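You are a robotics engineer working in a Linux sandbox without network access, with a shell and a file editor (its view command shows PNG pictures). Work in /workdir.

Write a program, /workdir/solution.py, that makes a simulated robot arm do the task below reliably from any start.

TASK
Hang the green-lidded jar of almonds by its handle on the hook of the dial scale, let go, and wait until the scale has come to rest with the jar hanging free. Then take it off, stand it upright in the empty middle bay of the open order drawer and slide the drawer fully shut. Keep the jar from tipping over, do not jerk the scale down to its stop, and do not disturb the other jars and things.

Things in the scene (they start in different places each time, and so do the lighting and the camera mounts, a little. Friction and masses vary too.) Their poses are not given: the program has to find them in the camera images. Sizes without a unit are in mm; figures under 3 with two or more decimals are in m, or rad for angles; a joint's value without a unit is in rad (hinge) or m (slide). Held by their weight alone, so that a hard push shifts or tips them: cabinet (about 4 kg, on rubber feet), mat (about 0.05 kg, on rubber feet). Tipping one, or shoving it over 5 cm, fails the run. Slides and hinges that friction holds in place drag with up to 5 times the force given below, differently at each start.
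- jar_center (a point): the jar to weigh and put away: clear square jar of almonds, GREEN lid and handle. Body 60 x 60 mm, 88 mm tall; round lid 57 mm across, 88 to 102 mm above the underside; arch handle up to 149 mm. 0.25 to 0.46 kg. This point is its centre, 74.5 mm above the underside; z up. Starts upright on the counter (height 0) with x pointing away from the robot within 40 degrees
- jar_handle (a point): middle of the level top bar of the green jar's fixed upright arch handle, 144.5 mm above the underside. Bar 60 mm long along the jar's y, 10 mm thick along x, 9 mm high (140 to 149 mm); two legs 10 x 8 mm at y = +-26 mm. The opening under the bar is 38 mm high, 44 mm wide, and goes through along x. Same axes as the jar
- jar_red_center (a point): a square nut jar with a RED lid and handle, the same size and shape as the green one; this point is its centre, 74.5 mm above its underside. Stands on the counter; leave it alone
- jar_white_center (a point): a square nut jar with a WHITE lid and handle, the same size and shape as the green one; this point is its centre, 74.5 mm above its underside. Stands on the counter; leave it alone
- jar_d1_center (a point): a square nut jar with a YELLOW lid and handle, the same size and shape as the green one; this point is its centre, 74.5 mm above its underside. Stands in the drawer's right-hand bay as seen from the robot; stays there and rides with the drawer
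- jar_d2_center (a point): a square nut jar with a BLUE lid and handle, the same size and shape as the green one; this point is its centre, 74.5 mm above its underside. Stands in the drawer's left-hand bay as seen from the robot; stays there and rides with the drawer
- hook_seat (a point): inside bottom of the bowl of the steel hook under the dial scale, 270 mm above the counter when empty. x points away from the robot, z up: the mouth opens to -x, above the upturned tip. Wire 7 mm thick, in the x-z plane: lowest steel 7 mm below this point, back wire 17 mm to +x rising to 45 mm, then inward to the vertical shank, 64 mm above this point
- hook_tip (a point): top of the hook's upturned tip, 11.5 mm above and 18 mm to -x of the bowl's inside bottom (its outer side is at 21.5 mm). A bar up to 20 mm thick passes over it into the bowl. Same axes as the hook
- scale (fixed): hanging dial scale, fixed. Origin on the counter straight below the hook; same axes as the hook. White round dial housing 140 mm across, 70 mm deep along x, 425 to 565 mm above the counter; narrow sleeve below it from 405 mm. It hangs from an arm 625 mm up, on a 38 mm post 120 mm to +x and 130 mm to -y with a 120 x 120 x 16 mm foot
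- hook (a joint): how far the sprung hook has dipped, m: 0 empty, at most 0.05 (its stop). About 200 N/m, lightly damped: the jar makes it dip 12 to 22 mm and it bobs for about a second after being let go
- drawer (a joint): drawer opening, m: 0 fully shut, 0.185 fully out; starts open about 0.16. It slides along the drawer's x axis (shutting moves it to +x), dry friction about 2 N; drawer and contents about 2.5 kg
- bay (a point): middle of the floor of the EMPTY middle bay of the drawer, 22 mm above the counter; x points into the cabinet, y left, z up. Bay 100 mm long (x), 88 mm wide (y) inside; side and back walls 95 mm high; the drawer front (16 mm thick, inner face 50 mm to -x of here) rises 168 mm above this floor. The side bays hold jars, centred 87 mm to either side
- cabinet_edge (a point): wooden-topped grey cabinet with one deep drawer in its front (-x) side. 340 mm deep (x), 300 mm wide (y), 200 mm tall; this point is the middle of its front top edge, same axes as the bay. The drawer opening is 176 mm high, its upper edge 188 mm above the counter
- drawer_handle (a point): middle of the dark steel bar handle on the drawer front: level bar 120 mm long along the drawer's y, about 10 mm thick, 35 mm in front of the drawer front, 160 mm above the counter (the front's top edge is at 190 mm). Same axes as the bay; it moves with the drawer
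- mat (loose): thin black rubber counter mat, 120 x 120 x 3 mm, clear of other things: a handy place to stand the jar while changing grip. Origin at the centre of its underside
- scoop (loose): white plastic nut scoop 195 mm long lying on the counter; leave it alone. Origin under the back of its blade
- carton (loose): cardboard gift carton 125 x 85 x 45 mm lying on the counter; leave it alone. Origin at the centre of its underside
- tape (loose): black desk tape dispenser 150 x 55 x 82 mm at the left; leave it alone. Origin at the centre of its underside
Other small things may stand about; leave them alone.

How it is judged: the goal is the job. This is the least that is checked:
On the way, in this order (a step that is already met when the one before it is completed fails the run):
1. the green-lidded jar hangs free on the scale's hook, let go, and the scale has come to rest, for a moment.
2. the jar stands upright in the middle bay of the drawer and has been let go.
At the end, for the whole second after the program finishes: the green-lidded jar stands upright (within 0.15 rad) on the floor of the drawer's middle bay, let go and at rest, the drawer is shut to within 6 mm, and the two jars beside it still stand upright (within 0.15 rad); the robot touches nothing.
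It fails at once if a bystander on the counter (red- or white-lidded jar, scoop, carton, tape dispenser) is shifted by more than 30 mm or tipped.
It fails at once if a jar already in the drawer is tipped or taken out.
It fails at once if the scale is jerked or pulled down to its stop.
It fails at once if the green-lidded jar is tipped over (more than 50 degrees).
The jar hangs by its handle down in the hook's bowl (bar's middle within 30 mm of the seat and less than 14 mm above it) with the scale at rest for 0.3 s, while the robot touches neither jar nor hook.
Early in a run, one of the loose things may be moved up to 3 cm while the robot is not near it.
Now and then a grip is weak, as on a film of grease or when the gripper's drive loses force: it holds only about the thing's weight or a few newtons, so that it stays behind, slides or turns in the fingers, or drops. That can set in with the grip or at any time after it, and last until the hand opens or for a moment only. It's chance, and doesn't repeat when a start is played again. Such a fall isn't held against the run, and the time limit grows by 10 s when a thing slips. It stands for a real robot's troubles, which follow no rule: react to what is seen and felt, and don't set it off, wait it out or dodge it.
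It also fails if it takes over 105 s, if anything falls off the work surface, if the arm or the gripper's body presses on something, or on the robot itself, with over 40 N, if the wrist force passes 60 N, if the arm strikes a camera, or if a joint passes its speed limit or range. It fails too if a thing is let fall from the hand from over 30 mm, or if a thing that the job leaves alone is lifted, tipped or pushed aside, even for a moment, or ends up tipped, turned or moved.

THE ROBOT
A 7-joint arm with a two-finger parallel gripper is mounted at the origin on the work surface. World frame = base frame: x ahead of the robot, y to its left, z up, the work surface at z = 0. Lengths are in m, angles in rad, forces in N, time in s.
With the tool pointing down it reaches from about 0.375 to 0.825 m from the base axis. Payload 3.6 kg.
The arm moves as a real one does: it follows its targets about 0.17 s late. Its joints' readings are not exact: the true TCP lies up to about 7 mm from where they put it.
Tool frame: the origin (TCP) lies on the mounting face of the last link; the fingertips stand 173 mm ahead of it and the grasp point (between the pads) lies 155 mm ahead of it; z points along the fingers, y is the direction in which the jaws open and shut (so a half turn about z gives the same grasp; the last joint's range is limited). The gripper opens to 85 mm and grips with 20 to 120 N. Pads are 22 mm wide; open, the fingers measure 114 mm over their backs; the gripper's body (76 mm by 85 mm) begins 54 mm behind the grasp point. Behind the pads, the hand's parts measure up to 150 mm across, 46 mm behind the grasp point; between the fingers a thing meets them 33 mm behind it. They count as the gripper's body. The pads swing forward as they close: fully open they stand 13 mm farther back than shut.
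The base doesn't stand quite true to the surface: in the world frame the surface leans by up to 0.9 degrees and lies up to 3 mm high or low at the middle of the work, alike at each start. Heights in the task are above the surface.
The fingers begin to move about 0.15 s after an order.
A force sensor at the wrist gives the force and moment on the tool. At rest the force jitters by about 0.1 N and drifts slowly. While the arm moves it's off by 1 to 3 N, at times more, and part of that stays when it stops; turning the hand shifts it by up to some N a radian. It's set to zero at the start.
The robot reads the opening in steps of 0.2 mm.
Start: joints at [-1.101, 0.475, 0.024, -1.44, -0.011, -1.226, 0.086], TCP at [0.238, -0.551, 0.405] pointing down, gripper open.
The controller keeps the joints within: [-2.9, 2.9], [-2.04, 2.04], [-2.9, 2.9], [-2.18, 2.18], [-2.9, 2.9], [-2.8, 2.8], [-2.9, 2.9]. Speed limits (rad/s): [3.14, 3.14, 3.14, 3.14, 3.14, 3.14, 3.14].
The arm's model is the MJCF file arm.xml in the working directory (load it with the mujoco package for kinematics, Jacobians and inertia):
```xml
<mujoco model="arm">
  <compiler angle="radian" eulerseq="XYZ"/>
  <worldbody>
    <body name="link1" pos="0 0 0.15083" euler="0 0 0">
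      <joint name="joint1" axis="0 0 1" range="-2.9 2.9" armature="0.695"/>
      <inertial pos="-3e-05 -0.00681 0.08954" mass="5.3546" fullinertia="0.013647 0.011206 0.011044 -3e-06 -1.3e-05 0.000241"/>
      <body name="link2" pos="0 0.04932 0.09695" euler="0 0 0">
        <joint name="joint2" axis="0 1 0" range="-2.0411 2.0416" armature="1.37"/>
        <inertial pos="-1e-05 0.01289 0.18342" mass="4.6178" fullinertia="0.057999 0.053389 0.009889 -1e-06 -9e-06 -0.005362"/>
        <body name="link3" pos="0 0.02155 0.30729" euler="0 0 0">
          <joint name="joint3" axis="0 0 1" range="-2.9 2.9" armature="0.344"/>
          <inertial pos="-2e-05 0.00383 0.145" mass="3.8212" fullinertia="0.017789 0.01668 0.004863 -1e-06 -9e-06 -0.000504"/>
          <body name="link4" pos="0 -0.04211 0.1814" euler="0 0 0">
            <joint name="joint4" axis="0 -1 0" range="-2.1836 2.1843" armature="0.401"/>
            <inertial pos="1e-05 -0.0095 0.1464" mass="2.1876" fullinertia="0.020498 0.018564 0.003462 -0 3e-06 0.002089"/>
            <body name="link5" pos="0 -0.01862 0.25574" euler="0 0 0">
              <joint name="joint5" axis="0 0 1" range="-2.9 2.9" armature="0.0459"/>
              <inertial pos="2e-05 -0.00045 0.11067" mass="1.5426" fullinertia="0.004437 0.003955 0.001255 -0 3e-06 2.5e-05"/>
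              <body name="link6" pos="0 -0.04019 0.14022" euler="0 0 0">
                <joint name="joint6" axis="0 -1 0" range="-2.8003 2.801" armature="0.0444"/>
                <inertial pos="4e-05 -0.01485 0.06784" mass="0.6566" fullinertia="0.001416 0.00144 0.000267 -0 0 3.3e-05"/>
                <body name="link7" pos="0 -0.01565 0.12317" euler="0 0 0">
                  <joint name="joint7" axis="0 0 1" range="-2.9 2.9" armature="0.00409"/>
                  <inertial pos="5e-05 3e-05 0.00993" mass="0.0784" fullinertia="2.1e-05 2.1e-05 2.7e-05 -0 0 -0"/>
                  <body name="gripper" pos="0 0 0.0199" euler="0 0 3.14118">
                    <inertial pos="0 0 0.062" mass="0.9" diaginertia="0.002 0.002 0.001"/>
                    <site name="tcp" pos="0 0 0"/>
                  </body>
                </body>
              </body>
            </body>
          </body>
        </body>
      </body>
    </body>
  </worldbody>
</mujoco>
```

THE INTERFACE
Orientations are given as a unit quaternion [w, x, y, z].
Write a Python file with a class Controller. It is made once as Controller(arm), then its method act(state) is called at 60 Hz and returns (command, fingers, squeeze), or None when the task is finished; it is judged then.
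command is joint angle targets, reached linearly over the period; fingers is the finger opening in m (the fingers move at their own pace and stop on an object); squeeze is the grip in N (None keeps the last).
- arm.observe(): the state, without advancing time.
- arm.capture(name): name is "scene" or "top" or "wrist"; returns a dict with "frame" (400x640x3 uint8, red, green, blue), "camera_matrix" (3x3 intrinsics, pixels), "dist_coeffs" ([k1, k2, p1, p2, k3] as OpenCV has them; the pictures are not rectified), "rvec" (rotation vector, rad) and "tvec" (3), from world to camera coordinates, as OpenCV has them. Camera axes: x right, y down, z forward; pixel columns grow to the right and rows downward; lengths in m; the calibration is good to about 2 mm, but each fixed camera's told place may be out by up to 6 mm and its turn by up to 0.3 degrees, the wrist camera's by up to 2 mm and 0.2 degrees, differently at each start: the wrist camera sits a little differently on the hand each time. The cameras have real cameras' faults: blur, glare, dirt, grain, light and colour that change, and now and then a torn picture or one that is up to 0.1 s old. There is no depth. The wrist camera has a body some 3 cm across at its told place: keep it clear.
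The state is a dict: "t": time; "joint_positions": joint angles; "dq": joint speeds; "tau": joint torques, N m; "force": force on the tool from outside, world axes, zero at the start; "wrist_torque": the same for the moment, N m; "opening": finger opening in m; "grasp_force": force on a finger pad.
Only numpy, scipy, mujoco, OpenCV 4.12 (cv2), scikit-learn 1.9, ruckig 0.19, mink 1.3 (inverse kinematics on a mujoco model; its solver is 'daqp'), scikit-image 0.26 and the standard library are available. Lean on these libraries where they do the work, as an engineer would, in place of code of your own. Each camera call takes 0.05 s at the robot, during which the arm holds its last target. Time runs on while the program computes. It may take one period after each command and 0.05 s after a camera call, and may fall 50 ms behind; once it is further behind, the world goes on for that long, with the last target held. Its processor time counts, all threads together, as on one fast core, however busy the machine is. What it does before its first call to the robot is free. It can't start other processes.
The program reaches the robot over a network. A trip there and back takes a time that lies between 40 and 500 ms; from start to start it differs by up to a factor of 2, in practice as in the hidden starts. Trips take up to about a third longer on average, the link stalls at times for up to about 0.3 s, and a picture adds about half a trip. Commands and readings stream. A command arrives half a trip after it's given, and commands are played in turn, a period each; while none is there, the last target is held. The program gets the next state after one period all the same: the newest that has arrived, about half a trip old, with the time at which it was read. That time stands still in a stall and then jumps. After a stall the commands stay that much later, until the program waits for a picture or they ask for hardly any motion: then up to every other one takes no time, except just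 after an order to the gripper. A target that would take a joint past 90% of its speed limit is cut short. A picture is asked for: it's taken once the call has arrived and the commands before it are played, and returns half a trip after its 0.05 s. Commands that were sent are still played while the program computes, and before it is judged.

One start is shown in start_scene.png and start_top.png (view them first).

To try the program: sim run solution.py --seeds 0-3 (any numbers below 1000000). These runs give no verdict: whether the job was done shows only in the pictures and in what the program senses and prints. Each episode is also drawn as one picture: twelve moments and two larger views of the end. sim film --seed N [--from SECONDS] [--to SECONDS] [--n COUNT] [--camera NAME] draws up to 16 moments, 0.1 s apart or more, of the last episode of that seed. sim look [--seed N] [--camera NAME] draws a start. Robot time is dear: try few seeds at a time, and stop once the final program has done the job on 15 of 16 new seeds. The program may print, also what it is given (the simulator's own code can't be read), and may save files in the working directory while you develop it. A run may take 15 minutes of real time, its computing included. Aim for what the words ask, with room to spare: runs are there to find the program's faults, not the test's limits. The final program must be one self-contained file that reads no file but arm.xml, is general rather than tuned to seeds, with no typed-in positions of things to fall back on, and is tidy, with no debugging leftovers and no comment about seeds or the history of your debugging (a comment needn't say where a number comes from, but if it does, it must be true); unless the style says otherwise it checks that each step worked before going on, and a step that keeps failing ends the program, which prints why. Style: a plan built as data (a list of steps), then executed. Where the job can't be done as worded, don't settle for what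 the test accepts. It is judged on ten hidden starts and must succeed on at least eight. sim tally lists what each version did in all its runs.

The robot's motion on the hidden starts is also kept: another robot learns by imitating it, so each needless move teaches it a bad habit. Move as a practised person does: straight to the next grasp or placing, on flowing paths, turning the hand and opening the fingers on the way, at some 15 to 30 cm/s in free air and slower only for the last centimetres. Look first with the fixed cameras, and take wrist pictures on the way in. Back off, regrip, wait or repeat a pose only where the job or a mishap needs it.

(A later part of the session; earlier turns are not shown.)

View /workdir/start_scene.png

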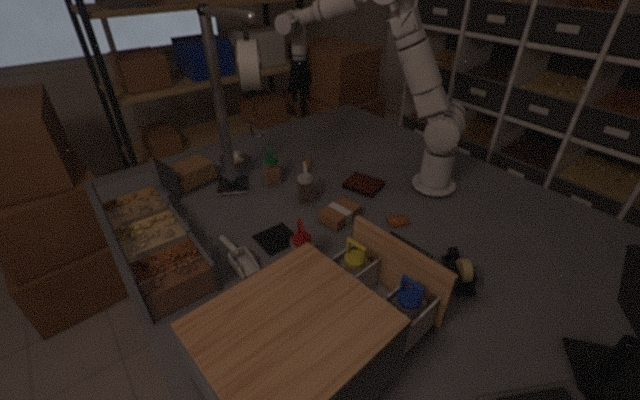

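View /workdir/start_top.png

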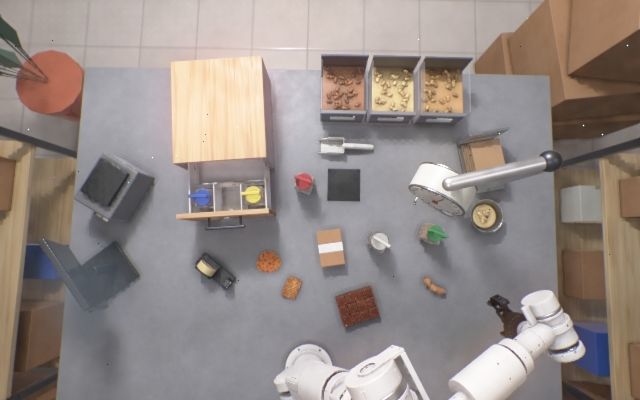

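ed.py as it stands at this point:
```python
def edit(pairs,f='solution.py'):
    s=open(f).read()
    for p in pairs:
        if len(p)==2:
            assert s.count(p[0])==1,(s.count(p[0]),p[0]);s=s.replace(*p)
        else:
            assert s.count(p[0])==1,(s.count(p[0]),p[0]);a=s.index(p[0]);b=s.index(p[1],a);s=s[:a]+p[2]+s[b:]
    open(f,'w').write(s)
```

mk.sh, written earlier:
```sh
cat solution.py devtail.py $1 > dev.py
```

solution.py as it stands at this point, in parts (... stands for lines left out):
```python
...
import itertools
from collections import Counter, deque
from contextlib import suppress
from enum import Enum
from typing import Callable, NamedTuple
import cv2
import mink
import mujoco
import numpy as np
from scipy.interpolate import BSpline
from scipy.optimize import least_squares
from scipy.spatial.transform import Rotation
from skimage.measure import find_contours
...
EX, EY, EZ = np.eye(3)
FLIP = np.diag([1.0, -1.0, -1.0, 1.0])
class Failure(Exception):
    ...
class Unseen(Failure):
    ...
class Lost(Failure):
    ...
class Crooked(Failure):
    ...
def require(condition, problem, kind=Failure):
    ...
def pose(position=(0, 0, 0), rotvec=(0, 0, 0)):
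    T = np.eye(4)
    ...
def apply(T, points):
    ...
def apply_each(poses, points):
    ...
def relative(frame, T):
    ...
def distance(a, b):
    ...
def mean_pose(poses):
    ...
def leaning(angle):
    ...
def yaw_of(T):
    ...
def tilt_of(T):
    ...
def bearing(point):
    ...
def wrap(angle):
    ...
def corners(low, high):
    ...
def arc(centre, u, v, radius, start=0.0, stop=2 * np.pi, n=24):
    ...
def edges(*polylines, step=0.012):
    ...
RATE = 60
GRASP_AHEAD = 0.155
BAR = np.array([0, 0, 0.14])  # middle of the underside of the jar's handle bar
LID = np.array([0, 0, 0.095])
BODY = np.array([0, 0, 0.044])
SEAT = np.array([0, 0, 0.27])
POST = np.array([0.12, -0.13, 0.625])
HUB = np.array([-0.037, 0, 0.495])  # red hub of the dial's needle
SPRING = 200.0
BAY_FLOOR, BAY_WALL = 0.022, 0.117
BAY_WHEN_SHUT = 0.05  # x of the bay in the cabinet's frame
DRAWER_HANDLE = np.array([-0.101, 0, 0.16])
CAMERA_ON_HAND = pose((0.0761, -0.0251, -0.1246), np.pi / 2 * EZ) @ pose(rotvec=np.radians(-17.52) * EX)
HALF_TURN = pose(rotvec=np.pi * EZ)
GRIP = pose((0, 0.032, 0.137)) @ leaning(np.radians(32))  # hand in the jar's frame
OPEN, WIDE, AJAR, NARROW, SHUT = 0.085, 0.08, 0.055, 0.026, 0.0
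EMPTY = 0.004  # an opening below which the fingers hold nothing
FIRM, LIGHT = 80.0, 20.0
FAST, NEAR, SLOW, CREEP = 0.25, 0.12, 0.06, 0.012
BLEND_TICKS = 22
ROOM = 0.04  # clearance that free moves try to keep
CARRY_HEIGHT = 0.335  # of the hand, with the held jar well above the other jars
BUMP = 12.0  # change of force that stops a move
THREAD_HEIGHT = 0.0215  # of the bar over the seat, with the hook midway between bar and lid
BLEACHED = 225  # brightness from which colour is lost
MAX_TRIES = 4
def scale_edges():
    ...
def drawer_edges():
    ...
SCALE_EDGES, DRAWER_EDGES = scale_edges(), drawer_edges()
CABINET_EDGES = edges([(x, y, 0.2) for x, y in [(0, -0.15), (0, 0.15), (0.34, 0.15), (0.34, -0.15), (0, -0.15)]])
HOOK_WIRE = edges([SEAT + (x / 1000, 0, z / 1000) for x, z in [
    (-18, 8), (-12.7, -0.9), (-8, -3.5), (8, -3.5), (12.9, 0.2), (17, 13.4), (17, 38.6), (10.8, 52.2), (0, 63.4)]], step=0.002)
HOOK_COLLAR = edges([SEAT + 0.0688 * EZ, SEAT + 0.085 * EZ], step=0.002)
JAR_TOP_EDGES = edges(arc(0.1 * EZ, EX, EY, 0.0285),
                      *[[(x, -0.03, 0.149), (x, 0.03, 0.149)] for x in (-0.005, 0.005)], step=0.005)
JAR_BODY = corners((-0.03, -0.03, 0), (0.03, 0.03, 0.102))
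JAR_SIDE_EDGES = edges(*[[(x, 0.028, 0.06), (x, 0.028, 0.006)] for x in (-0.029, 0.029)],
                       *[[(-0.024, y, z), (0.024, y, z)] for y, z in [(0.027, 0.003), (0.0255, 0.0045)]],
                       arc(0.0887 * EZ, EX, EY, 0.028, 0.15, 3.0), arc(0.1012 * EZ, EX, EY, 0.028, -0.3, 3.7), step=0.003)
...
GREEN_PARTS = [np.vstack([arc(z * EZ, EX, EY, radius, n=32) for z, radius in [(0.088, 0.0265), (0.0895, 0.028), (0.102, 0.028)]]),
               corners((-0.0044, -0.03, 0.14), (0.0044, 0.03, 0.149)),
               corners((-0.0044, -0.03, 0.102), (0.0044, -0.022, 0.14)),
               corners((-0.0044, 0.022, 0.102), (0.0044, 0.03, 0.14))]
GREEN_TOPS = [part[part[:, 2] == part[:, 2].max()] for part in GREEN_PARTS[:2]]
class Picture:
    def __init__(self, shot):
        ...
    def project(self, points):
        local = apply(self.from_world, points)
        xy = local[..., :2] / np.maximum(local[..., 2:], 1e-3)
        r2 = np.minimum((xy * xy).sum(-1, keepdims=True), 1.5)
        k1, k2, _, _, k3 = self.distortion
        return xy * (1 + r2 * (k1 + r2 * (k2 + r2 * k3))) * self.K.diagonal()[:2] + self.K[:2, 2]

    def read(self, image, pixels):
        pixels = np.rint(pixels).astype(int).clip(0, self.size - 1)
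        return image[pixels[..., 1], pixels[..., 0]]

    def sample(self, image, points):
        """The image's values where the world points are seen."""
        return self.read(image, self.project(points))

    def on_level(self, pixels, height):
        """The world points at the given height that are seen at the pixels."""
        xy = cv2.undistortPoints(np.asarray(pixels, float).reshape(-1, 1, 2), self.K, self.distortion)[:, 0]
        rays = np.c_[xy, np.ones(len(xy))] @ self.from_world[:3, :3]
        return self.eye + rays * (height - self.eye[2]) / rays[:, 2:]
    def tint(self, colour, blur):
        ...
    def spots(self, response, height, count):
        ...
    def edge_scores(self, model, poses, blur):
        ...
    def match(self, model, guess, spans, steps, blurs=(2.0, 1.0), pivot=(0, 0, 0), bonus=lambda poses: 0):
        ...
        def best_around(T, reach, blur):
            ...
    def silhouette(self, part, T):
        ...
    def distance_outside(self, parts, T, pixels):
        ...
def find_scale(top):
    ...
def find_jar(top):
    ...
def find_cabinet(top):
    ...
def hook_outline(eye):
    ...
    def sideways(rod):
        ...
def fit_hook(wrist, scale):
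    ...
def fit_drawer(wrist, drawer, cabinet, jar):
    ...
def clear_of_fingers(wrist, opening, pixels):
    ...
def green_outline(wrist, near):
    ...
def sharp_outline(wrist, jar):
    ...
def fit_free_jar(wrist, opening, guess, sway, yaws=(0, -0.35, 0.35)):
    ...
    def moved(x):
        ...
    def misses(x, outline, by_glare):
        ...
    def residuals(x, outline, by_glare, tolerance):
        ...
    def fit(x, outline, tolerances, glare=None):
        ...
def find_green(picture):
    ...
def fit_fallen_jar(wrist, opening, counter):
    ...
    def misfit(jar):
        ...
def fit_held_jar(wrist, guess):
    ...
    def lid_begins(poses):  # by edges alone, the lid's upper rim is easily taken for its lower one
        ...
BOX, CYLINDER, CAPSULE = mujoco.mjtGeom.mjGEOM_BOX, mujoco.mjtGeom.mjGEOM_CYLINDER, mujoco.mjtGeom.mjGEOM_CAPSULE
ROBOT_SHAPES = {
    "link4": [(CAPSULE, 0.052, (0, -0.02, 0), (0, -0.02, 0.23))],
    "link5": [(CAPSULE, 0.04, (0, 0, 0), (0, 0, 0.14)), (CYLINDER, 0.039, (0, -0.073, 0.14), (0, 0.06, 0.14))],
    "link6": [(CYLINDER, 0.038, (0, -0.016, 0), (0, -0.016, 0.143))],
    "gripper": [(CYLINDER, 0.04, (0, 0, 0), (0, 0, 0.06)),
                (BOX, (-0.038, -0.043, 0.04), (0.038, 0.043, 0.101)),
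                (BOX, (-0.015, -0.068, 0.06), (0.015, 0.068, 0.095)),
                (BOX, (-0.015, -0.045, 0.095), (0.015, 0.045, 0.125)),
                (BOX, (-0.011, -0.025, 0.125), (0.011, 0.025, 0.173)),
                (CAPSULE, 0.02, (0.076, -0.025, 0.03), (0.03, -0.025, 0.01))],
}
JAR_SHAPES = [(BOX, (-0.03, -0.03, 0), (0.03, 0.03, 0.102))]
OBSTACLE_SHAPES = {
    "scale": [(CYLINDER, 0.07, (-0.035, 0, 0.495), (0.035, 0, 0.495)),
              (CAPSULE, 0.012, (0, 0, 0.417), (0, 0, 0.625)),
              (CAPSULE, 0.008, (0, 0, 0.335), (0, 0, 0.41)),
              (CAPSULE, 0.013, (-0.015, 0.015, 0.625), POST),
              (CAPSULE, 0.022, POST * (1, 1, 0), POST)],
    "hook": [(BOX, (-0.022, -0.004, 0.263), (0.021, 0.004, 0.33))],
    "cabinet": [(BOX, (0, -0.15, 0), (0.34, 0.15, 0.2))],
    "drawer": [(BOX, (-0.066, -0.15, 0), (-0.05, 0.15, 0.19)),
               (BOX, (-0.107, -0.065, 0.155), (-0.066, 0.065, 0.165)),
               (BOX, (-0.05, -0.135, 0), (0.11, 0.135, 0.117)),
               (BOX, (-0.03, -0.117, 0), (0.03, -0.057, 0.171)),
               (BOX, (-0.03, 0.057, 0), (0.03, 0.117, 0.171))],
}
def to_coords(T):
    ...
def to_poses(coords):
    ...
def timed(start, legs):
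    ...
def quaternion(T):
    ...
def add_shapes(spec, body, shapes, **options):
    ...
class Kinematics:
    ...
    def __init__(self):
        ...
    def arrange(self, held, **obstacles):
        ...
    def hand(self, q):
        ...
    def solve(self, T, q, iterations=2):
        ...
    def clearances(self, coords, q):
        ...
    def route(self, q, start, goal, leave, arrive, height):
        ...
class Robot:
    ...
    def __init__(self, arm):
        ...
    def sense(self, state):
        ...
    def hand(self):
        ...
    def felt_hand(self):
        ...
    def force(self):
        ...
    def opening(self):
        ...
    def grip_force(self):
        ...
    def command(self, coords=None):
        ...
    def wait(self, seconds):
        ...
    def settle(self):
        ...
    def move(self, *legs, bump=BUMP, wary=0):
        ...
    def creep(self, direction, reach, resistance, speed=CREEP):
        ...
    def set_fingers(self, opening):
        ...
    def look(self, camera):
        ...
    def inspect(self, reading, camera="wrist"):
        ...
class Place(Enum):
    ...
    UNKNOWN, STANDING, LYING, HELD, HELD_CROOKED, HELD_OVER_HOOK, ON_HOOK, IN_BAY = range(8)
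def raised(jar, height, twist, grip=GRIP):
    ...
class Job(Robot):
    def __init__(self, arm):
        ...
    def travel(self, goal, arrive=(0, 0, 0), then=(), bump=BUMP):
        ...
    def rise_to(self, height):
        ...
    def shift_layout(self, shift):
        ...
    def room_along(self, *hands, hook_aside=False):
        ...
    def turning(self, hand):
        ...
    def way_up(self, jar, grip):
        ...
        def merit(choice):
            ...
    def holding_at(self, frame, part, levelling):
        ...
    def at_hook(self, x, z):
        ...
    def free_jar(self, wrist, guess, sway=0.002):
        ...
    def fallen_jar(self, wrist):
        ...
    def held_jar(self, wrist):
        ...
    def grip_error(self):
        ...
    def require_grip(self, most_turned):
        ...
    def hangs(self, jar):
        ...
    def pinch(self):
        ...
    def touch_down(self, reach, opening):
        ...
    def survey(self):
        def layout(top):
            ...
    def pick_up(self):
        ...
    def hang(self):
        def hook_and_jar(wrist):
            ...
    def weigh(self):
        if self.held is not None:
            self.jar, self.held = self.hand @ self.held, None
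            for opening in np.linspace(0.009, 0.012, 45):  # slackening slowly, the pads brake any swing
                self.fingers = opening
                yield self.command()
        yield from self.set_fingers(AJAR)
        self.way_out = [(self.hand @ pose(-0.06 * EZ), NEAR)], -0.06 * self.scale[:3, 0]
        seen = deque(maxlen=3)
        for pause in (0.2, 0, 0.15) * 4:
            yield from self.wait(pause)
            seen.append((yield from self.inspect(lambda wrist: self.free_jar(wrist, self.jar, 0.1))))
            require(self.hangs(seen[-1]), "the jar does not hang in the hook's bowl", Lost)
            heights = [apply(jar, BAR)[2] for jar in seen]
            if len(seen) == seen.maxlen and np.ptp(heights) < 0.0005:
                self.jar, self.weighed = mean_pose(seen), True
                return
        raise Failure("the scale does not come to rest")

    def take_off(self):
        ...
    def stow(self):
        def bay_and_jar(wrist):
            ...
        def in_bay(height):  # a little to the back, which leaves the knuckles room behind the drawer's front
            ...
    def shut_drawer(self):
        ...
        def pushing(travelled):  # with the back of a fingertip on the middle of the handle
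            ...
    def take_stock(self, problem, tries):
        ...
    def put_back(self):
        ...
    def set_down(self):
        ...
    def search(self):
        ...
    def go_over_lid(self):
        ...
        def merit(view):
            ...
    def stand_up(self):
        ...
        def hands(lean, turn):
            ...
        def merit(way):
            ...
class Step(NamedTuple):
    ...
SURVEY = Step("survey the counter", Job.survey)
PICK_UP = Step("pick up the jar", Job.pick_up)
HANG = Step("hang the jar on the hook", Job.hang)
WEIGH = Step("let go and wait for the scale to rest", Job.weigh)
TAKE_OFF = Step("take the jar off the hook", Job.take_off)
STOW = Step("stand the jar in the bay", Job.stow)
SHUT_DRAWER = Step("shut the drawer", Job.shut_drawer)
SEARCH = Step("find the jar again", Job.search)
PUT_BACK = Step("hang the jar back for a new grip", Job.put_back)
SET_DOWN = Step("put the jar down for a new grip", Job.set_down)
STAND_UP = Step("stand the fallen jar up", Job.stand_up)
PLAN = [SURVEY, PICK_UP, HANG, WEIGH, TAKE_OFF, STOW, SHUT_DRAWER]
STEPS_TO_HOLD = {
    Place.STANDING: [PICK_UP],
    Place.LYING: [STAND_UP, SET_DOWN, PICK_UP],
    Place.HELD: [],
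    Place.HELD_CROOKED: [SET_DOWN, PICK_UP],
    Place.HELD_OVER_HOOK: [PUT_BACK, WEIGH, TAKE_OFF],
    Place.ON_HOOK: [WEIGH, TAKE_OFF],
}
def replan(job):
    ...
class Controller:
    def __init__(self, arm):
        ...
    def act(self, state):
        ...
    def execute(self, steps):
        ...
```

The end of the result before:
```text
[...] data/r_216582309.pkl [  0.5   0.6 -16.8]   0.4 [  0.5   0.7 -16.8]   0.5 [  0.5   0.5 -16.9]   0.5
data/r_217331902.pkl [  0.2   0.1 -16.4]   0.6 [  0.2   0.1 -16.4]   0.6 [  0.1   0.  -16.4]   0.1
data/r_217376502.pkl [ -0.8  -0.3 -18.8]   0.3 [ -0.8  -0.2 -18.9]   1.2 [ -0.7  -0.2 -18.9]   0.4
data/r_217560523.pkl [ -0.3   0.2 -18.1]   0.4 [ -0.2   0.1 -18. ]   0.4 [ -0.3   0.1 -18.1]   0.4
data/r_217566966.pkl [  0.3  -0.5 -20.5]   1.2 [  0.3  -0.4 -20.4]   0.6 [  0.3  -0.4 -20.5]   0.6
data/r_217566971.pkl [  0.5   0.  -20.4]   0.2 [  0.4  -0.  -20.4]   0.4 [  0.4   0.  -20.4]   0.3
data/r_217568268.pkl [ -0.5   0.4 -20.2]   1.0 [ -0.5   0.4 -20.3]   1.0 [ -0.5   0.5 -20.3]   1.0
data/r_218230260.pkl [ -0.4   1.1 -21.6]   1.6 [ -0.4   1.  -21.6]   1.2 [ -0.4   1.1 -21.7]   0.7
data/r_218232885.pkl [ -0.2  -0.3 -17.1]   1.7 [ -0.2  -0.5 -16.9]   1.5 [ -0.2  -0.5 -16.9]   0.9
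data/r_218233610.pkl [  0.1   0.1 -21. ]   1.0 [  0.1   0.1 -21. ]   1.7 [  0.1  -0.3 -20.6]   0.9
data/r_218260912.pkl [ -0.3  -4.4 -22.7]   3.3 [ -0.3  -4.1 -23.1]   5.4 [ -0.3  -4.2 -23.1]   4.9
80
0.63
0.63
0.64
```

```bash
cd /workdir && python - <<'E'
from ed import edit
edit([('''        for pause in (0.2, 0, 0.15) * 4:''','''        for count, pause in enumerate((0.2, 0, 0.15) * 4, 1):  # uneven pauses cannot fall in step with the bobbing'''),
('''            heights = [apply(jar, BAR)[2] for jar in seen]
            if len(seen) == seen.maxlen and np.ptp(heights) < 0.0005:
''','''            bob = np.ptp([apply(jar, BAR)[2] for jar in seen])
            swing = np.ptp([apply(jar, BODY)[:2] for jar in seen], axis=0).max()
            if count >= 3 and bob < 0.00017 * count and swing < 0.001 * count:  # in time, what scatter is left is the camera's
'''),
('''    def read(self, image, pixels):
        pixels = np.rint(pixels).astype(int).clip(0, self.size - 1)
        return image[pixels[..., 1], pixels[..., 0]]

    def sample(self, image, points):
        """The image's values where the world points are seen."""
''','''    def read(self, image, pixels):
        """The values, at the pixels, of an image derived from this picture."""
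        pixels = np.rint(pixels).astype(int).clip(0, self.size - 1)
        return image[pixels[..., 1], pixels[..., 0]]

    def sample(self, image, points):
        """The image's values where the world points are seen."""
'''),
('JAR_SHAPES = [(BOX, (-0.03, -0.03, 0), (0.03, 0.03, 0.102))]','JAR_SHAPES = [(BOX, JAR_BODY.min(0), JAR_BODY.max(0))]'),
])
E
awk 'length>130{print FNR": "length}' solution.py; python - <<'E'
import ast,re
s=open('/workdir/solution.py').read();t=ast.parse(s)
names={n.id for n in ast.walk(t) if isinstance(n,ast.Name) and isinstance(n.ctx,ast.Store)}|{n.name for n in ast.walk(t) if isinstance(n,(ast.FunctionDef,ast.ClassDef))}|{a.name for n in ast.walk(t) if isinstance(n,(ast.Import,ast.ImportFrom)) for a in n.names}
print([n for n in names if len(re.findall(r'\b'+n+r'\b',s))<2])
E
sed -n 118,200p solution.py; sed -n '/^def hook_outline/,/^# ---.*arm model/p' solution.py
```

```bash
cd /workdir && sh mk.sh && sim run dev.py --seeds 24,27,28,29
```

```text
['numpy', 'Controller', 'act']
    return np.array(segments)


# ---------------------------------------------------------------- sizes and settings

RATE = 60
GRASP_AHEAD = 0.155
BAR = np.array([0, 0, 0.14])  # middle of the underside of the jar's handle bar
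LID = np.array([0, 0, 0.095])
BODY = np.array([0, 0, 0.044])
SEAT = np.array([0, 0, 0.27])
POST = np.array([0.12, -0.13, 0.625])
HUB = np.array([-0.037, 0, 0.495])  # red hub of the dial's needle
SPRING = 200.0
BAY_FLOOR, BAY_WALL = 0.022, 0.117
BAY_WHEN_SHUT = 0.05  # x of the bay in the cabinet's frame
DRAWER_HANDLE = np.array([-0.101, 0, 0.16])

CAMERA_ON_HAND = pose((0.0761, -0.0251, -0.1246), np.pi / 2 * EZ) @ pose(rotvec=np.radians(-17.52) * EX)
HALF_TURN = pose(rotvec=np.pi * EZ)
GRIP = pose((0, 0.032, 0.137)) @ leaning(np.radians(32))  # hand in the jar's frame
OPEN, WIDE, AJAR, NARROW, SHUT = 0.085, 0.08, 0.055, 0.026, 0.0
EMPTY = 0.004  # an opening below which the fingers hold nothing
FIRM, LIGHT = 80.0, 20.0
FAST, NEAR, SLOW, CREEP = 0.25, 0.12, 0.06, 0.012
BLEND_TICKS = 22
ROOM = 0.04  # clearance that free moves try to keep
CARRY_HEIGHT = 0.335  # of the hand, with the held jar well above the other jars
BUMP = 12.0  # change of force that stops a move
THREAD_HEIGHT = 0.0215  # of the bar over the seat, with the hook midway between bar and lid
BLEACHED = 225  # brightness from which colour is lost
MAX_TRIES = 4


# ---------------------------------------------------------------- seeing

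def scale_edges():
    along = POST * (1, 1, 0) / np.hypot(*POST[:2])
    across, over_hook = np.cross(EZ, along), POST[2] * EZ
    ball = arc(POST, EX, EY, 0.023, n=16)
    arm = [(over_hook + side * across, POST - 0.03 * along + side * across) for side in (-0.008, 0.008)]
    arm_end = arc(over_hook - 0.021 * along, across, -along, 0.012, 0, np.pi, n=6)
    dial = arc((-0.0345, 0, 0.495), EY, EZ, 0.0645, n=32)
    back_rim = arc((0.024, 0, 0.495), EY, EZ, 0.066, 0.3, 1.3, n=6)
    return edges(ball, *arm, arm_end, dial, back_rim)


def drawer_edges():
    front = [[(x, -0.145, 0.19), (x, 0.145, 0.19)] for x in (-0.066, -0.05)]
    handle = [[DRAWER_HANDLE + (x, y, 0) for y in (-0.06, 0.06)] for x in (-0.0053, 0.0053)]
    posts = [[(x, side * y, 0.16) for x in (-0.095, -0.075)] for side in (-1, 1) for y in (0.046, 0.054)]
    back = [[(x, -0.12, 0.117), (x, 0.12, 0.117)] for x in (0.05, 0.054)]
    dividers = [[(x, side * y, 0.117) for x in (-0.04, 0.05)] for side in (-1, 1) for y in (0.044, 0.0475)]
    cabinet_sides = [[(x, y, 0.2) for x in (0.14, 0.24)] for y in (-0.15, 0.15)]
    return np.vstack([edges(*front, *back, step=0.01), edges(*handle, *posts, *dividers, *cabinet_sides, step=0.005)])


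SCALE_EDGES, DRAWER_EDGES = scale_edges(), drawer_edges()
CABINET_EDGES = edges([(x, y, 0.2) for x, y in [(0, -0.15), (0, 0.15), (0.34, 0.15), (0.34, -0.15), (0, -0.15)]])
HOOK_WIRE = edges([SEAT + (x / 1000, 0, z / 1000) for x, z in [
    (-18, 8), (-12.7, -0.9), (-8, -3.5), (8, -3.5), (12.9, 0.2), (17, 13.4), (17, 38.6), (10.8, 52.2), (0, 63.4)]], step=0.002)
HOOK_COLLAR = edges([SEAT + 0.0688 * EZ, SEAT + 0.085 * EZ], step=0.002)
JAR_TOP_EDGES = edges(arc(0.1 * EZ, EX, EY, 0.0285),
                      *[[(x, -0.03, 0.149), (x, 0.03, 0.149)] for x in (-0.005, 0.005)], step=0.005)
JAR_BODY = corners((-0.03, -0.03, 0), (0.03, 0.03, 0.102))
JAR_SIDE_EDGES = edges(*[[(x, 0.028, 0.06), (x, 0.028, 0.006)] for x in (-0.029, 0.029)],
                       *[[(-0.024, y, z), (0.024, y, z)] for y, z in [(0.027, 0.003), (0.0255, 0.0045)]],
                       arc(0.0887 * EZ, EX, EY, 0.028, 0.15, 3.0), arc(0.1012 * EZ, EX, EY, 0.028, -0.3, 3.7), step=0.003)
# The lid and the handle as their rounded edges make them look.
GREEN_PARTS = [np.vstack([arc(z * EZ, EX, EY, radius, n=32) for z, radius in [(0.088, 0.0265), (0.0895, 0.028), (0.102, 0.028)]]),
               corners((-0.0044, -0.03, 0.14), (0.0044, 0.03, 0.149)),
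               corners((-0.0044, -0.03, 0.102), (0.0044, -0.022, 0.14)),
               corners((-0.0044, 0.022, 0.102), (0.0044, 0.03, 0.14))]
GREEN_TOPS = [part[part[:, 2] == part[:, 2].max()] for part in GREEN_PARTS[:2]]


class Picture:
    def __init__(self, shot):
        self.rgb = shot["frame"].astype(np.float32)
        self.size = np.array(self.rgb.shape[1::-1])
        self.K, self.distortion = shot["camera_matrix"], shot["dist_coeffs"]
        self.from_world = pose(shot["tvec"], shot["rvec"])
        self.eye = np.linalg.inv(self.from_world)[:3, 3]
def hook_outline(eye):
    """The outline of the hook's wire, its tip and the collar above it, as seen from a point in the scale's frame."""
    def sideways(rod):
        normals = np.cross(rod[:, 1] - rod[:, 0], rod.mean(1) - eye)
        return (normals / np.linalg.norm(normals, axis=1, keepdims=True))[:, None]

    rods = [rod + side * radius * sideways(rod) for rod, radius in [(HOOK_WIRE, 0.0035), (HOOK_COLLAR, 0.007)]
            for side in (-1, 1)]
    tip, across = HOOK_WIRE[0, 0], sideways(HOOK_WIRE)[0, 0]
    tip_end = arc(tip, across, np.cross(across, tip - eye) / np.linalg.norm(tip - eye), 0.0035, 0, np.pi, n=8)
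    collar_end = arc(HOOK_COLLAR[0, 0], EX, EY, 0.007, bearing(eye) - 1.4, bearing(eye) + 1.4, n=8)
    return np.vstack([*rods, edges(tip_end, collar_end)])


def fit_hook(wrist, scale):
    """The scale's frame, corrected by the hook's outline. The search is coarse only along the line of sight."""
    eye = apply(np.linalg.inv(scale), wrist.eye)
    sight = pose(rotvec=Rotation.align_vectors([SEAT + 0.02 * EZ - eye, EZ], [EY, EZ], [np.inf, 1])[0].as_rotvec())
    found, score = wrist.match(apply(sight.T, hook_outline(eye)), scale @ sight, (0.018, 0.016, 0.012, 0, 0, 0),
                               (0.001, 0.004, 0.001, 0, 0, 0), (1.2, 0.8))
    require(score > 0.2, "the hook is not to be seen", Unseen)
    return found @ sight.T


def fit_drawer(wrist, drawer, cabinet, jar):
    """The drawer's and the cabinet's frames, corrected by those of their edges that the held jar does not hide."""
    opening = relative(drawer, cabinet)
    showing = wrist.distance_outside([JAR_BODY], jar, wrist.project(apply(drawer, DRAWER_EDGES.mean(1)))) > 5
    drawer, score = wrist.match(DRAWER_EDGES[showing], drawer, (0.022, 0.018, 0.008, 0, 0, 0), (0.002, 0.002, 0.002, 0, 0, 0.015),
                                (1.2, 1.0))
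    require(score > 0.2, "the bay is not to be seen", Unseen)
    return drawer, wrist.match(CABINET_EDGES, drawer @ opening, (0.015, 0, 0, 0, 0, 0), (0.0015, 0, 0, 0, 0, 0))[0]


def clear_of_fingers(wrist, opening, pixels):
    gap, tip = opening / 2, 0.018 - 0.013 * (opening / 0.085) ** 2
    pads = [corners((-0.012, side * gap, -0.035), (0.012, side * (gap + 0.015), tip)) for side in (-1, 1)]
    links = [corners((-0.018, side * (gap - 0.003), -0.06), (0.018, side * (gap + 0.03), tip - 0.04)) for side in (-1, 1)]
    return (wrist.distance_outside(pads + links, wrist.hand, pixels) > 4) & (pixels[:, 1] < wrist.size[1] - 20)


def green_outline(wrist, near):
    """Points on the outline of the green patches near a world point."""
    tint = cv2.morphologyEx(wrist.tint("green", 0.9), cv2.MORPH_CLOSE, np.ones((5, 5)))
    _, labels, stats, centres = cv2.connectedComponentsWithStats((tint > 0.08).astype(np.uint8))
    reach = 0.09 * wrist.K[0, 0] / np.linalg.norm(near - wrist.eye)
    chosen = (stats[:, cv2.CC_STAT_AREA] > 150) & (np.linalg.norm(centres - wrist.project(near), axis=1) < reach)
    chosen[0] = False
    blob = chosen[labels]
    require(blob.any(), "the green lid is not where it should be", Unseen)
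    around = cv2.dilate(blob.astype(np.uint8), np.ones((7, 7)))
    outline = np.vstack(find_contours(tint * around, min(0.16, np.median(tint[blob]) / 2)))[:, ::-1]
    return outline[::max(1, len(outline) // 250)]


def sharp_outline(wrist, jar):
    """The strongest edge points across the silhouette of the jar's lid and handle; colour alone blurs them."""
    points, normals = [], []
    for part in GREEN_PARTS:
        hull = wrist.silhouette(part, jar)
        segments = edges(np.vstack([hull, hull[0]]), step=3)
        along = segments[:, 1] - segments[:, 0]
        points.append(segments.mean(1))
        normals.append(along[:, ::-1] * (1, -1) / np.linalg.norm(along, axis=1, keepdims=True))
    points, normals = np.vstack(points), np.vstack(normals)
    outer = wrist.distance_outside(GREEN_PARTS, jar, points + 4 * normals) > 3
    points, normals = points[outer], normals[outer]
    offsets = np.linspace(-5, 5, 41)
    across = (points[:, None] + offsets[:, None] * normals[:, None]).astype(np.float32)
    colours = cv2.remap(cv2.GaussianBlur(wrist.rgb, (0, 0), 0.8), across, None, cv2.INTER_LINEAR)
    change = np.linalg.norm(colours[:, 4:] - colours[:, :-4], axis=2) * np.exp(-(offsets[2:-2] / 6) ** 2)
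    points += offsets[2:-2][change.argmax(1), None] * normals
    return points[(change.max(1) > 4) & (wrist.read(wrist.rgb, points - 2 * normals).min(1) < BLEACHED)]


def fit_free_jar(wrist, opening, guess, sway, yaws=(0, -0.35, 0.35)):
    """The pose of a jar that is not held, from the outline of its lid and handle.

    Sway is how far the jar may tilt. Seen from its end, the handle looks much the same turned either way,
    so the fit starts from several yaws."""
    spread = np.array([0.03, 0.03, 0.03, sway, sway, 1.0])
    lid = pose(apply(guess, LID))

    def moved(x):
        return lid @ pose(*np.split(x * spread, 2)) @ relative(lid, guess)

    def misses(x, outline, by_glare):
        misses = wrist.distance_outside(GREEN_PARTS, moved(x), outline)
        if by_glare.any():  # where the top faces are bleached, the green ends at inner edges too
            misses[by_glare] = np.min([np.abs(wrist.distance_outside([part], moved(x), outline[by_glare]))
                                       for part in GREEN_PARTS + GREEN_TOPS], axis=0)
        return misses

    def residuals(x, outline, by_glare, tolerance):
        miss = misses(x, outline, by_glare) / tolerance
        return np.r_[np.sign(miss) * np.sqrt(np.log1p(miss ** 2)), 2 * x]

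    def fit(x, outline, tolerances, glare=None):
        outline = outline[clear_of_fingers(wrist, opening, outline)]
        require(len(outline) > 40, "too little of the green lid shows", Unseen)
        by_glare = np.zeros(len(outline), bool) if glare is None else wrist.read(glare, outline)
        for tolerance in tolerances:
            result = least_squares(residuals, x, args=(outline, by_glare, tolerance), max_nfev=12, ftol=1e-3)
            x = result.x
        return result.cost, x, np.mean(np.abs(misses(x, outline, by_glare)) < 2)

    rough = green_outline(wrist, apply(guess, LID))
    glare = cv2.dilate(wrist.rgb.min(2), np.ones((9, 9))) > BLEACHED
    centred = fit(np.zeros(6), rough, (30,))[1] * (1, 1, 1, 0, 0, 0)
    _, x, agreement = min((fit(centred + (0, 0, 0, 0, 0, yaw), rough, (6, 2), glare) for yaw in yaws), key=lambda found: found[0])
    require(agreement > 0.25, "the green lid's outline does not fit", Unseen)
    for _ in range(2):
        _, x, agreement = fit(x, sharp_outline(wrist, moved(x)), (1,))
    require(agreement > 0.6, "the green lid's edges do not fit", Unseen)
    return moved(x)


def find_green(picture):
    """Roughly where the lid is, whether the jar stands or lies."""
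    tint = picture.tint("green", 3.0)
    lid = picture.spots(tint, 0.07, 1)[0]
    require(picture.sample(tint, lid) > 0.12, "the green lid is not to be seen", Unseen)
    return lid


def fit_fallen_jar(wrist, opening, counter):
    """The pose of a jar that may stand or lie any way round on a counter of the given height."""
    outline = green_outline(wrist, find_green(wrist))
    require(np.all(np.abs(2 * outline / wrist.size - 1) < 0.98), "the green lid is partly out of view", Unseen)
    middle = np.array([0, 0, 0.115])
    postures = [(pose(), middle[2]), (pose(rotvec=np.pi / 2 * EX), 0.03), (pose(rotvec=np.pi / 2 * EY), 0.03)]

    def misfit(jar):
        return np.minimum(np.abs(wrist.distance_outside(GREEN_PARTS, jar, outline)), 10).mean()

    fits = []
    for posture, height in postures:
        centre = wrist.on_level(outline.mean(0), counter + height)[0]
        guesses = [pose(centre, yaw * EZ) @ posture @ pose(-middle) for yaw in np.arange(24) * np.pi / 12]
        for guess in sorted(guesses, key=misfit)[:3]:
            with suppress(Unseen):
                jar = fit_free_jar(wrist, opening, guess, 0.002, yaws=(0,))
                if -0.015 < apply(jar, middle)[2] - centre[2] < 0.05:
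                    fits.append(jar)
    require(fits, "the jar's pose cannot be made out", Unseen)
    return min(fits, key=misfit)


def fit_held_jar(wrist, guess):
    """The pose of the jar in the fingers, where it can slide down and turn about the pinch."""
    green, pinch = wrist.tint("green", 1.0) > 0.08, GRIP[:3, 3]

    def lid_begins(poses):  # by edges alone, the lid's upper rim is easily taken for its lower one
        rim, neck = (wrist.sample(green, apply_each(poses, arc(z * EZ, EX, EY, 0.028, 0.7, 2.4, n=8))) for z in (0.093, 0.083))
        return 0.3 * (rim.mean(1) - neck.mean(1))

    middle = guess @ pose(pinch, 0.12 * EX) @ pose(-pinch - 0.0105 * EZ)
    jar, score = wrist.match(JAR_SIDE_EDGES, middle, (0.003, 0, 0.0165, 0.2, 0, 0), (0.0015, 0, 0.0015, 0.0125, 0, 0),
                             (1.5, 1.0), pinch, lid_begins)
    require(score > 0.4, "the jar is not to be seen in the fingers", Unseen)
    return jar


# ---------------------------------------------------------------- arm model and paths
```

```text
seed 24: ran (32.59 s, 2.58 s of it while the program computed)
  peaks (forces smoothed over 0.04 s; joint_speed as a share of its limit): {'wrist_N': 29.2, 'joint_speed': 0.27}
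  printed:
      0.0 survey F [0. 0. 0.]
      0.0 pick_up F [0. 0. 0.]
      2.2    free [-10.   38.5 -66.8] [-0.2  0.  -1.2]
      4.2    free [ 1.2 -1.7 -3.3] [-0.  0. -0.]
      5.7 hang F [-1.3  0.5  2.1]
      8.4    held [-1.3 -1.6 -1.9] [-0.6  0.   0. ] 0.83 open 8.0 F [-0.3 -0.  -4.5]
      8.4    hook [8.2 1.4 6.1] 0.46
     11.8 weigh F [-0.4 -1.  -1.2]
     13.4    free [-1.5 -0.4 -4.2] [-1.8 -0.2  0.5] seat [  0.2  -1.  -22.7]
     13.4    free [-1.5 -0.4 -4.1] [-2.4 -0.5  0.4] seat [  0.2  -1.  -22.5]
     14.7    free [-1.6 -0.5 -4.2] [-1.3 -0.2  0.3] seat [  0.2  -0.9 -22.7]
     14.7 take_off F [-0.3 -0.   0.2]
     17.6    held [-2.1  0.   0.5] [-1.8  0.  -0. ] 0.79 open 8.0 F [-0.5  0.3 -4. ]
     17.6 stow F [-0.5  0.3 -4. ]
     21.9    held [-1.3  0.   0.5] [-1.7  0.  -0. ] 0.84 open 8.0 F [-0.7  1.  -4.3]
     21.9    drawer [-13.2   3.   -8.5] [0.  0.  0.5] 0.32 open [118.6   0.    0. ]
     24.9    creep True 0.0 [-0.4 -0.2 -4.4] [-0.3 -1.7 -0.6]
     25.3 shut_drawer F [1.8 0.2 0.1]
     30.1    creep True gap -3.6 4.3 [-6.  -2.4  5. ] [-12.2  -5.    9.4]
    The jar has been weighed and put away, and the drawer is shut.
     31.1 end data/r_218787112.pkl dips []
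seed 27: ran (31.72 s, 2.11 s of it while the program computed)
  peaks (forces smoothed over 0.04 s; joint_speed as a share of its limit): {'wrist_N': 26.0, 'joint_speed': 0.3}
  printed:
      0.0 survey F [0. 0. 0.]
      0.0 pick_up F [0. 0. 0.]
      2.0    free [-14.6  19.2 -67.4] [-0.1  0.   7.6]
      3.6    free [ 1.2  1.2 -0.4] [-0.  -0.  -1.9]
      4.9 hang F [-1.1 -1.1  4.9]
      7.4    held [0.2 1.3 0.8] [-0.7  0.   0. ] 0.78 open 8.2 F [-0.3  0.  -4.4]
      7.4    hook [-2.4  3.6  4.2] 0.41
     10.5 weigh F [-0.7 -0.8 -1.1]
     12.0    free [ 0.3  0.9 -2.2] [-1.2 -0.2 -1.6] seat [  0.1   0.6 -21.6]
     12.0    free [ 0.4  0.7 -2.4] [-0.7  0.  -1.6] seat [  0.1   0.8 -21.8]
     13.0    free [ 0.4  0.6 -2.4] [-0.7  0.  -1.6] seat [  0.1   0.9 -21.8]
     13.0 take_off F [-1.  -0.3 -0.3]
     15.5    held [ 0.2 -0.1 -1.5] [ 2.9  0.  -0. ] 0.80 open 8.0 F [-0.6 -0.2 -3.9]
     15.5 stow F [-0.6 -0.2 -3.9]
     19.8    held [ 0.6  0.1 -2. ] [ 1.9  0.  -0. ] 0.77 open 8.0 F [ 0.2  0.6 -4.4]
     19.8    drawer [-16.7   3.5   5.2] [0.  0.  0.8] 0.39 open [118.   0.   0.]
     23.4    creep True 7.1 [-0.7  0.  -4.5] [-0.9 -0.1 -1.8]
     23.8 shut_drawer F [-1.2 -1.2 -0.7]
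     29.2    creep True gap 1.2 8.9 [-6.9 -2.8  5.3] [-13.3  -5.8   9.2]
    The jar has been weighed and put away, and the drawer is shut.
     30.3 end data/r_218791895.pkl dips [14.6]
seed 28: ran (34.29 s, 1.69 s of it while the program computed)
  peaks (forces smoothed over 0.04 s; joint_speed as a share of its limit): {'wrist_N': 23.29, 'joint_speed': 0.22}
  printed:
      0.0 survey F [0. 0. 0.]
      0.0 pick_up F [0. 0. 0.]
      4.3    free [ 16.7  -8.7 -60.6] [-0.1  0.   0.2]
      5.9    free [ 0.2  0.1 -0.5] [-0.   0.  -0.1]
      7.2 hang F [-1.7 -1.1  3.5]
     10.4    held [-1.3  0.4  0. ] [-0.9  0.   0. ] 0.73 open 8.0 F [-0.4 -0.2 -4.4]
     10.4    hook [ 3.7 -1.2 -2.3] 0.37
     13.7 weigh F [-0.9 -1.2 -0.6]
     15.2    free [-1.  -0.6 -1.5] [-2.  -0.3 -0. ] seat [  0.   1. -22.]
     15.2    free [-1.  -0.6 -1.6] [-2.1 -0.5 -0.1] seat [  0.    1.  -22.1]
     16.1    free [-1.1 -0.5 -1.6] [-1.7 -0.4 -0.1] seat [  0.   1. -22.]
     16.1 take_off F [-0.7 -0.4  0.2]
     18.6    held [-0.4 -0.   0.2] [-0.8  0.   0. ] 0.69 open 8.0 F [-0.6 -0.1 -3.7]
     18.6 stow F [-0.6 -0.1 -3.7]
     22.8    held [-1.1  0.2 -0.1] [-0.9  0.   0. ] 0.65 open 8.0 F [-0.3 -0.7 -4.1]
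     22.8    drawer [4.5 1.2 4.2] [0.  0.  0.3] 0.39 open [101.3   0.    0. ]
     26.4    creep True 7.3 [-0.3 -1.  -4.3] [-1.1 -1.5 -1.3]
     26.8 shut_drawer F [-0.2 -0.6  1.1]
     31.8    creep True gap -1.0 6.3 [-4.9 -2.3  3.5] [-11.   -3.4   6.9]
    The jar has been weighed and put away, and the drawer is shut.
     32.8 end data/r_218791095.pkl dips []
seed 29: ran (33.86 s, 2.23 s of it while the program computed)
  peaks (forces smoothed over 0.04 s; joint_speed as a share of its limit): {'wrist_N': 28.15, 'joint_speed': 0.27}
  printed:
      0.0 survey F [0. 0. 0.]
      0.0 pick_up F [0. 0. 0.]
      2.1    free [ -0.4  -0.3 -65.8] [-0.2 -0.  -3.3]
      3.8    free [ 20.5 -20.4   1. ] [-0.   0.1  0.3]
      5.2    free [ 0.6 -0.6 -0.1] [-0.  0.  0.]
      6.5 hang F [-0.8 -0.8  1.3]
      8.8    held [-0.4 -0.2  0.2] [-0.7  0.  -0. ] 0.87 open 8.0 F [ 0.6 -0.5 -4. ]
      8.8    hook [2.1 0.1 3.8] 0.49
     12.0 weigh F [ 0.1 -1.5 -0. ]
     13.5    free [0.3 0.9 1.1] [-2.   1.   0.7] seat [ -0.7  -0.6 -19.5]
     13.5    free [0.3 0.2 0.3] [-2.6  0.5  0.4] seat [ -0.6   0.1 -20.3]
     14.6    free [0.3 0.2 0.4] [-2.3  0.6  0.3] seat [ -0.6   0.1 -20.3]
     15.2    free [0.3 0.2 0.5] [-2.1  0.6  0.3] seat [ -0.5   0.1 -20.2]
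     15.2 take_off F [-0.1 -0.7  0.2]
     17.8    held [-0.9 -0.2  1.1] [-0.3  0.   0. ] 0.87 open 8.2 F [-0.1 -0.7 -3.2]
     17.8 stow F [-0.1 -0.7 -3.2]
     22.1    held [-0.6 -0.2  1.2] [-0.5  0.   0. ] 0.77 open 8.2 F [-0.1 -0.  -3.6]
     22.1    drawer [7.  2.2 7. ] [0.  0.  0.4] 0.42 open [102.1   0.    0. ]
     25.7    creep True 9.9 [-0.7 -0.5 -3.8] [-0.6 -0.8 -1. ]
     26.1 shut_drawer F [ 0.3 -0.1  0.2]
     31.3    creep True gap -0.1 8.3 [-7.6 -2.4  6.1] [-13.9  -4.5  10.6]
    The jar has been weighed and put away, and the drawer is shut.
     32.4 end data/r_218791790.pkl dips []
seed 24 drawn, picture: /workdir/pics/film_62_24.png
seed 27 drawn, picture: /workdir/pics/film_62_27.png
seed 28 drawn, picture: /workdir/pics/film_62_28.png
seed 29 drawn, picture: /workdir/pics/film_62_29.png
4 run
```

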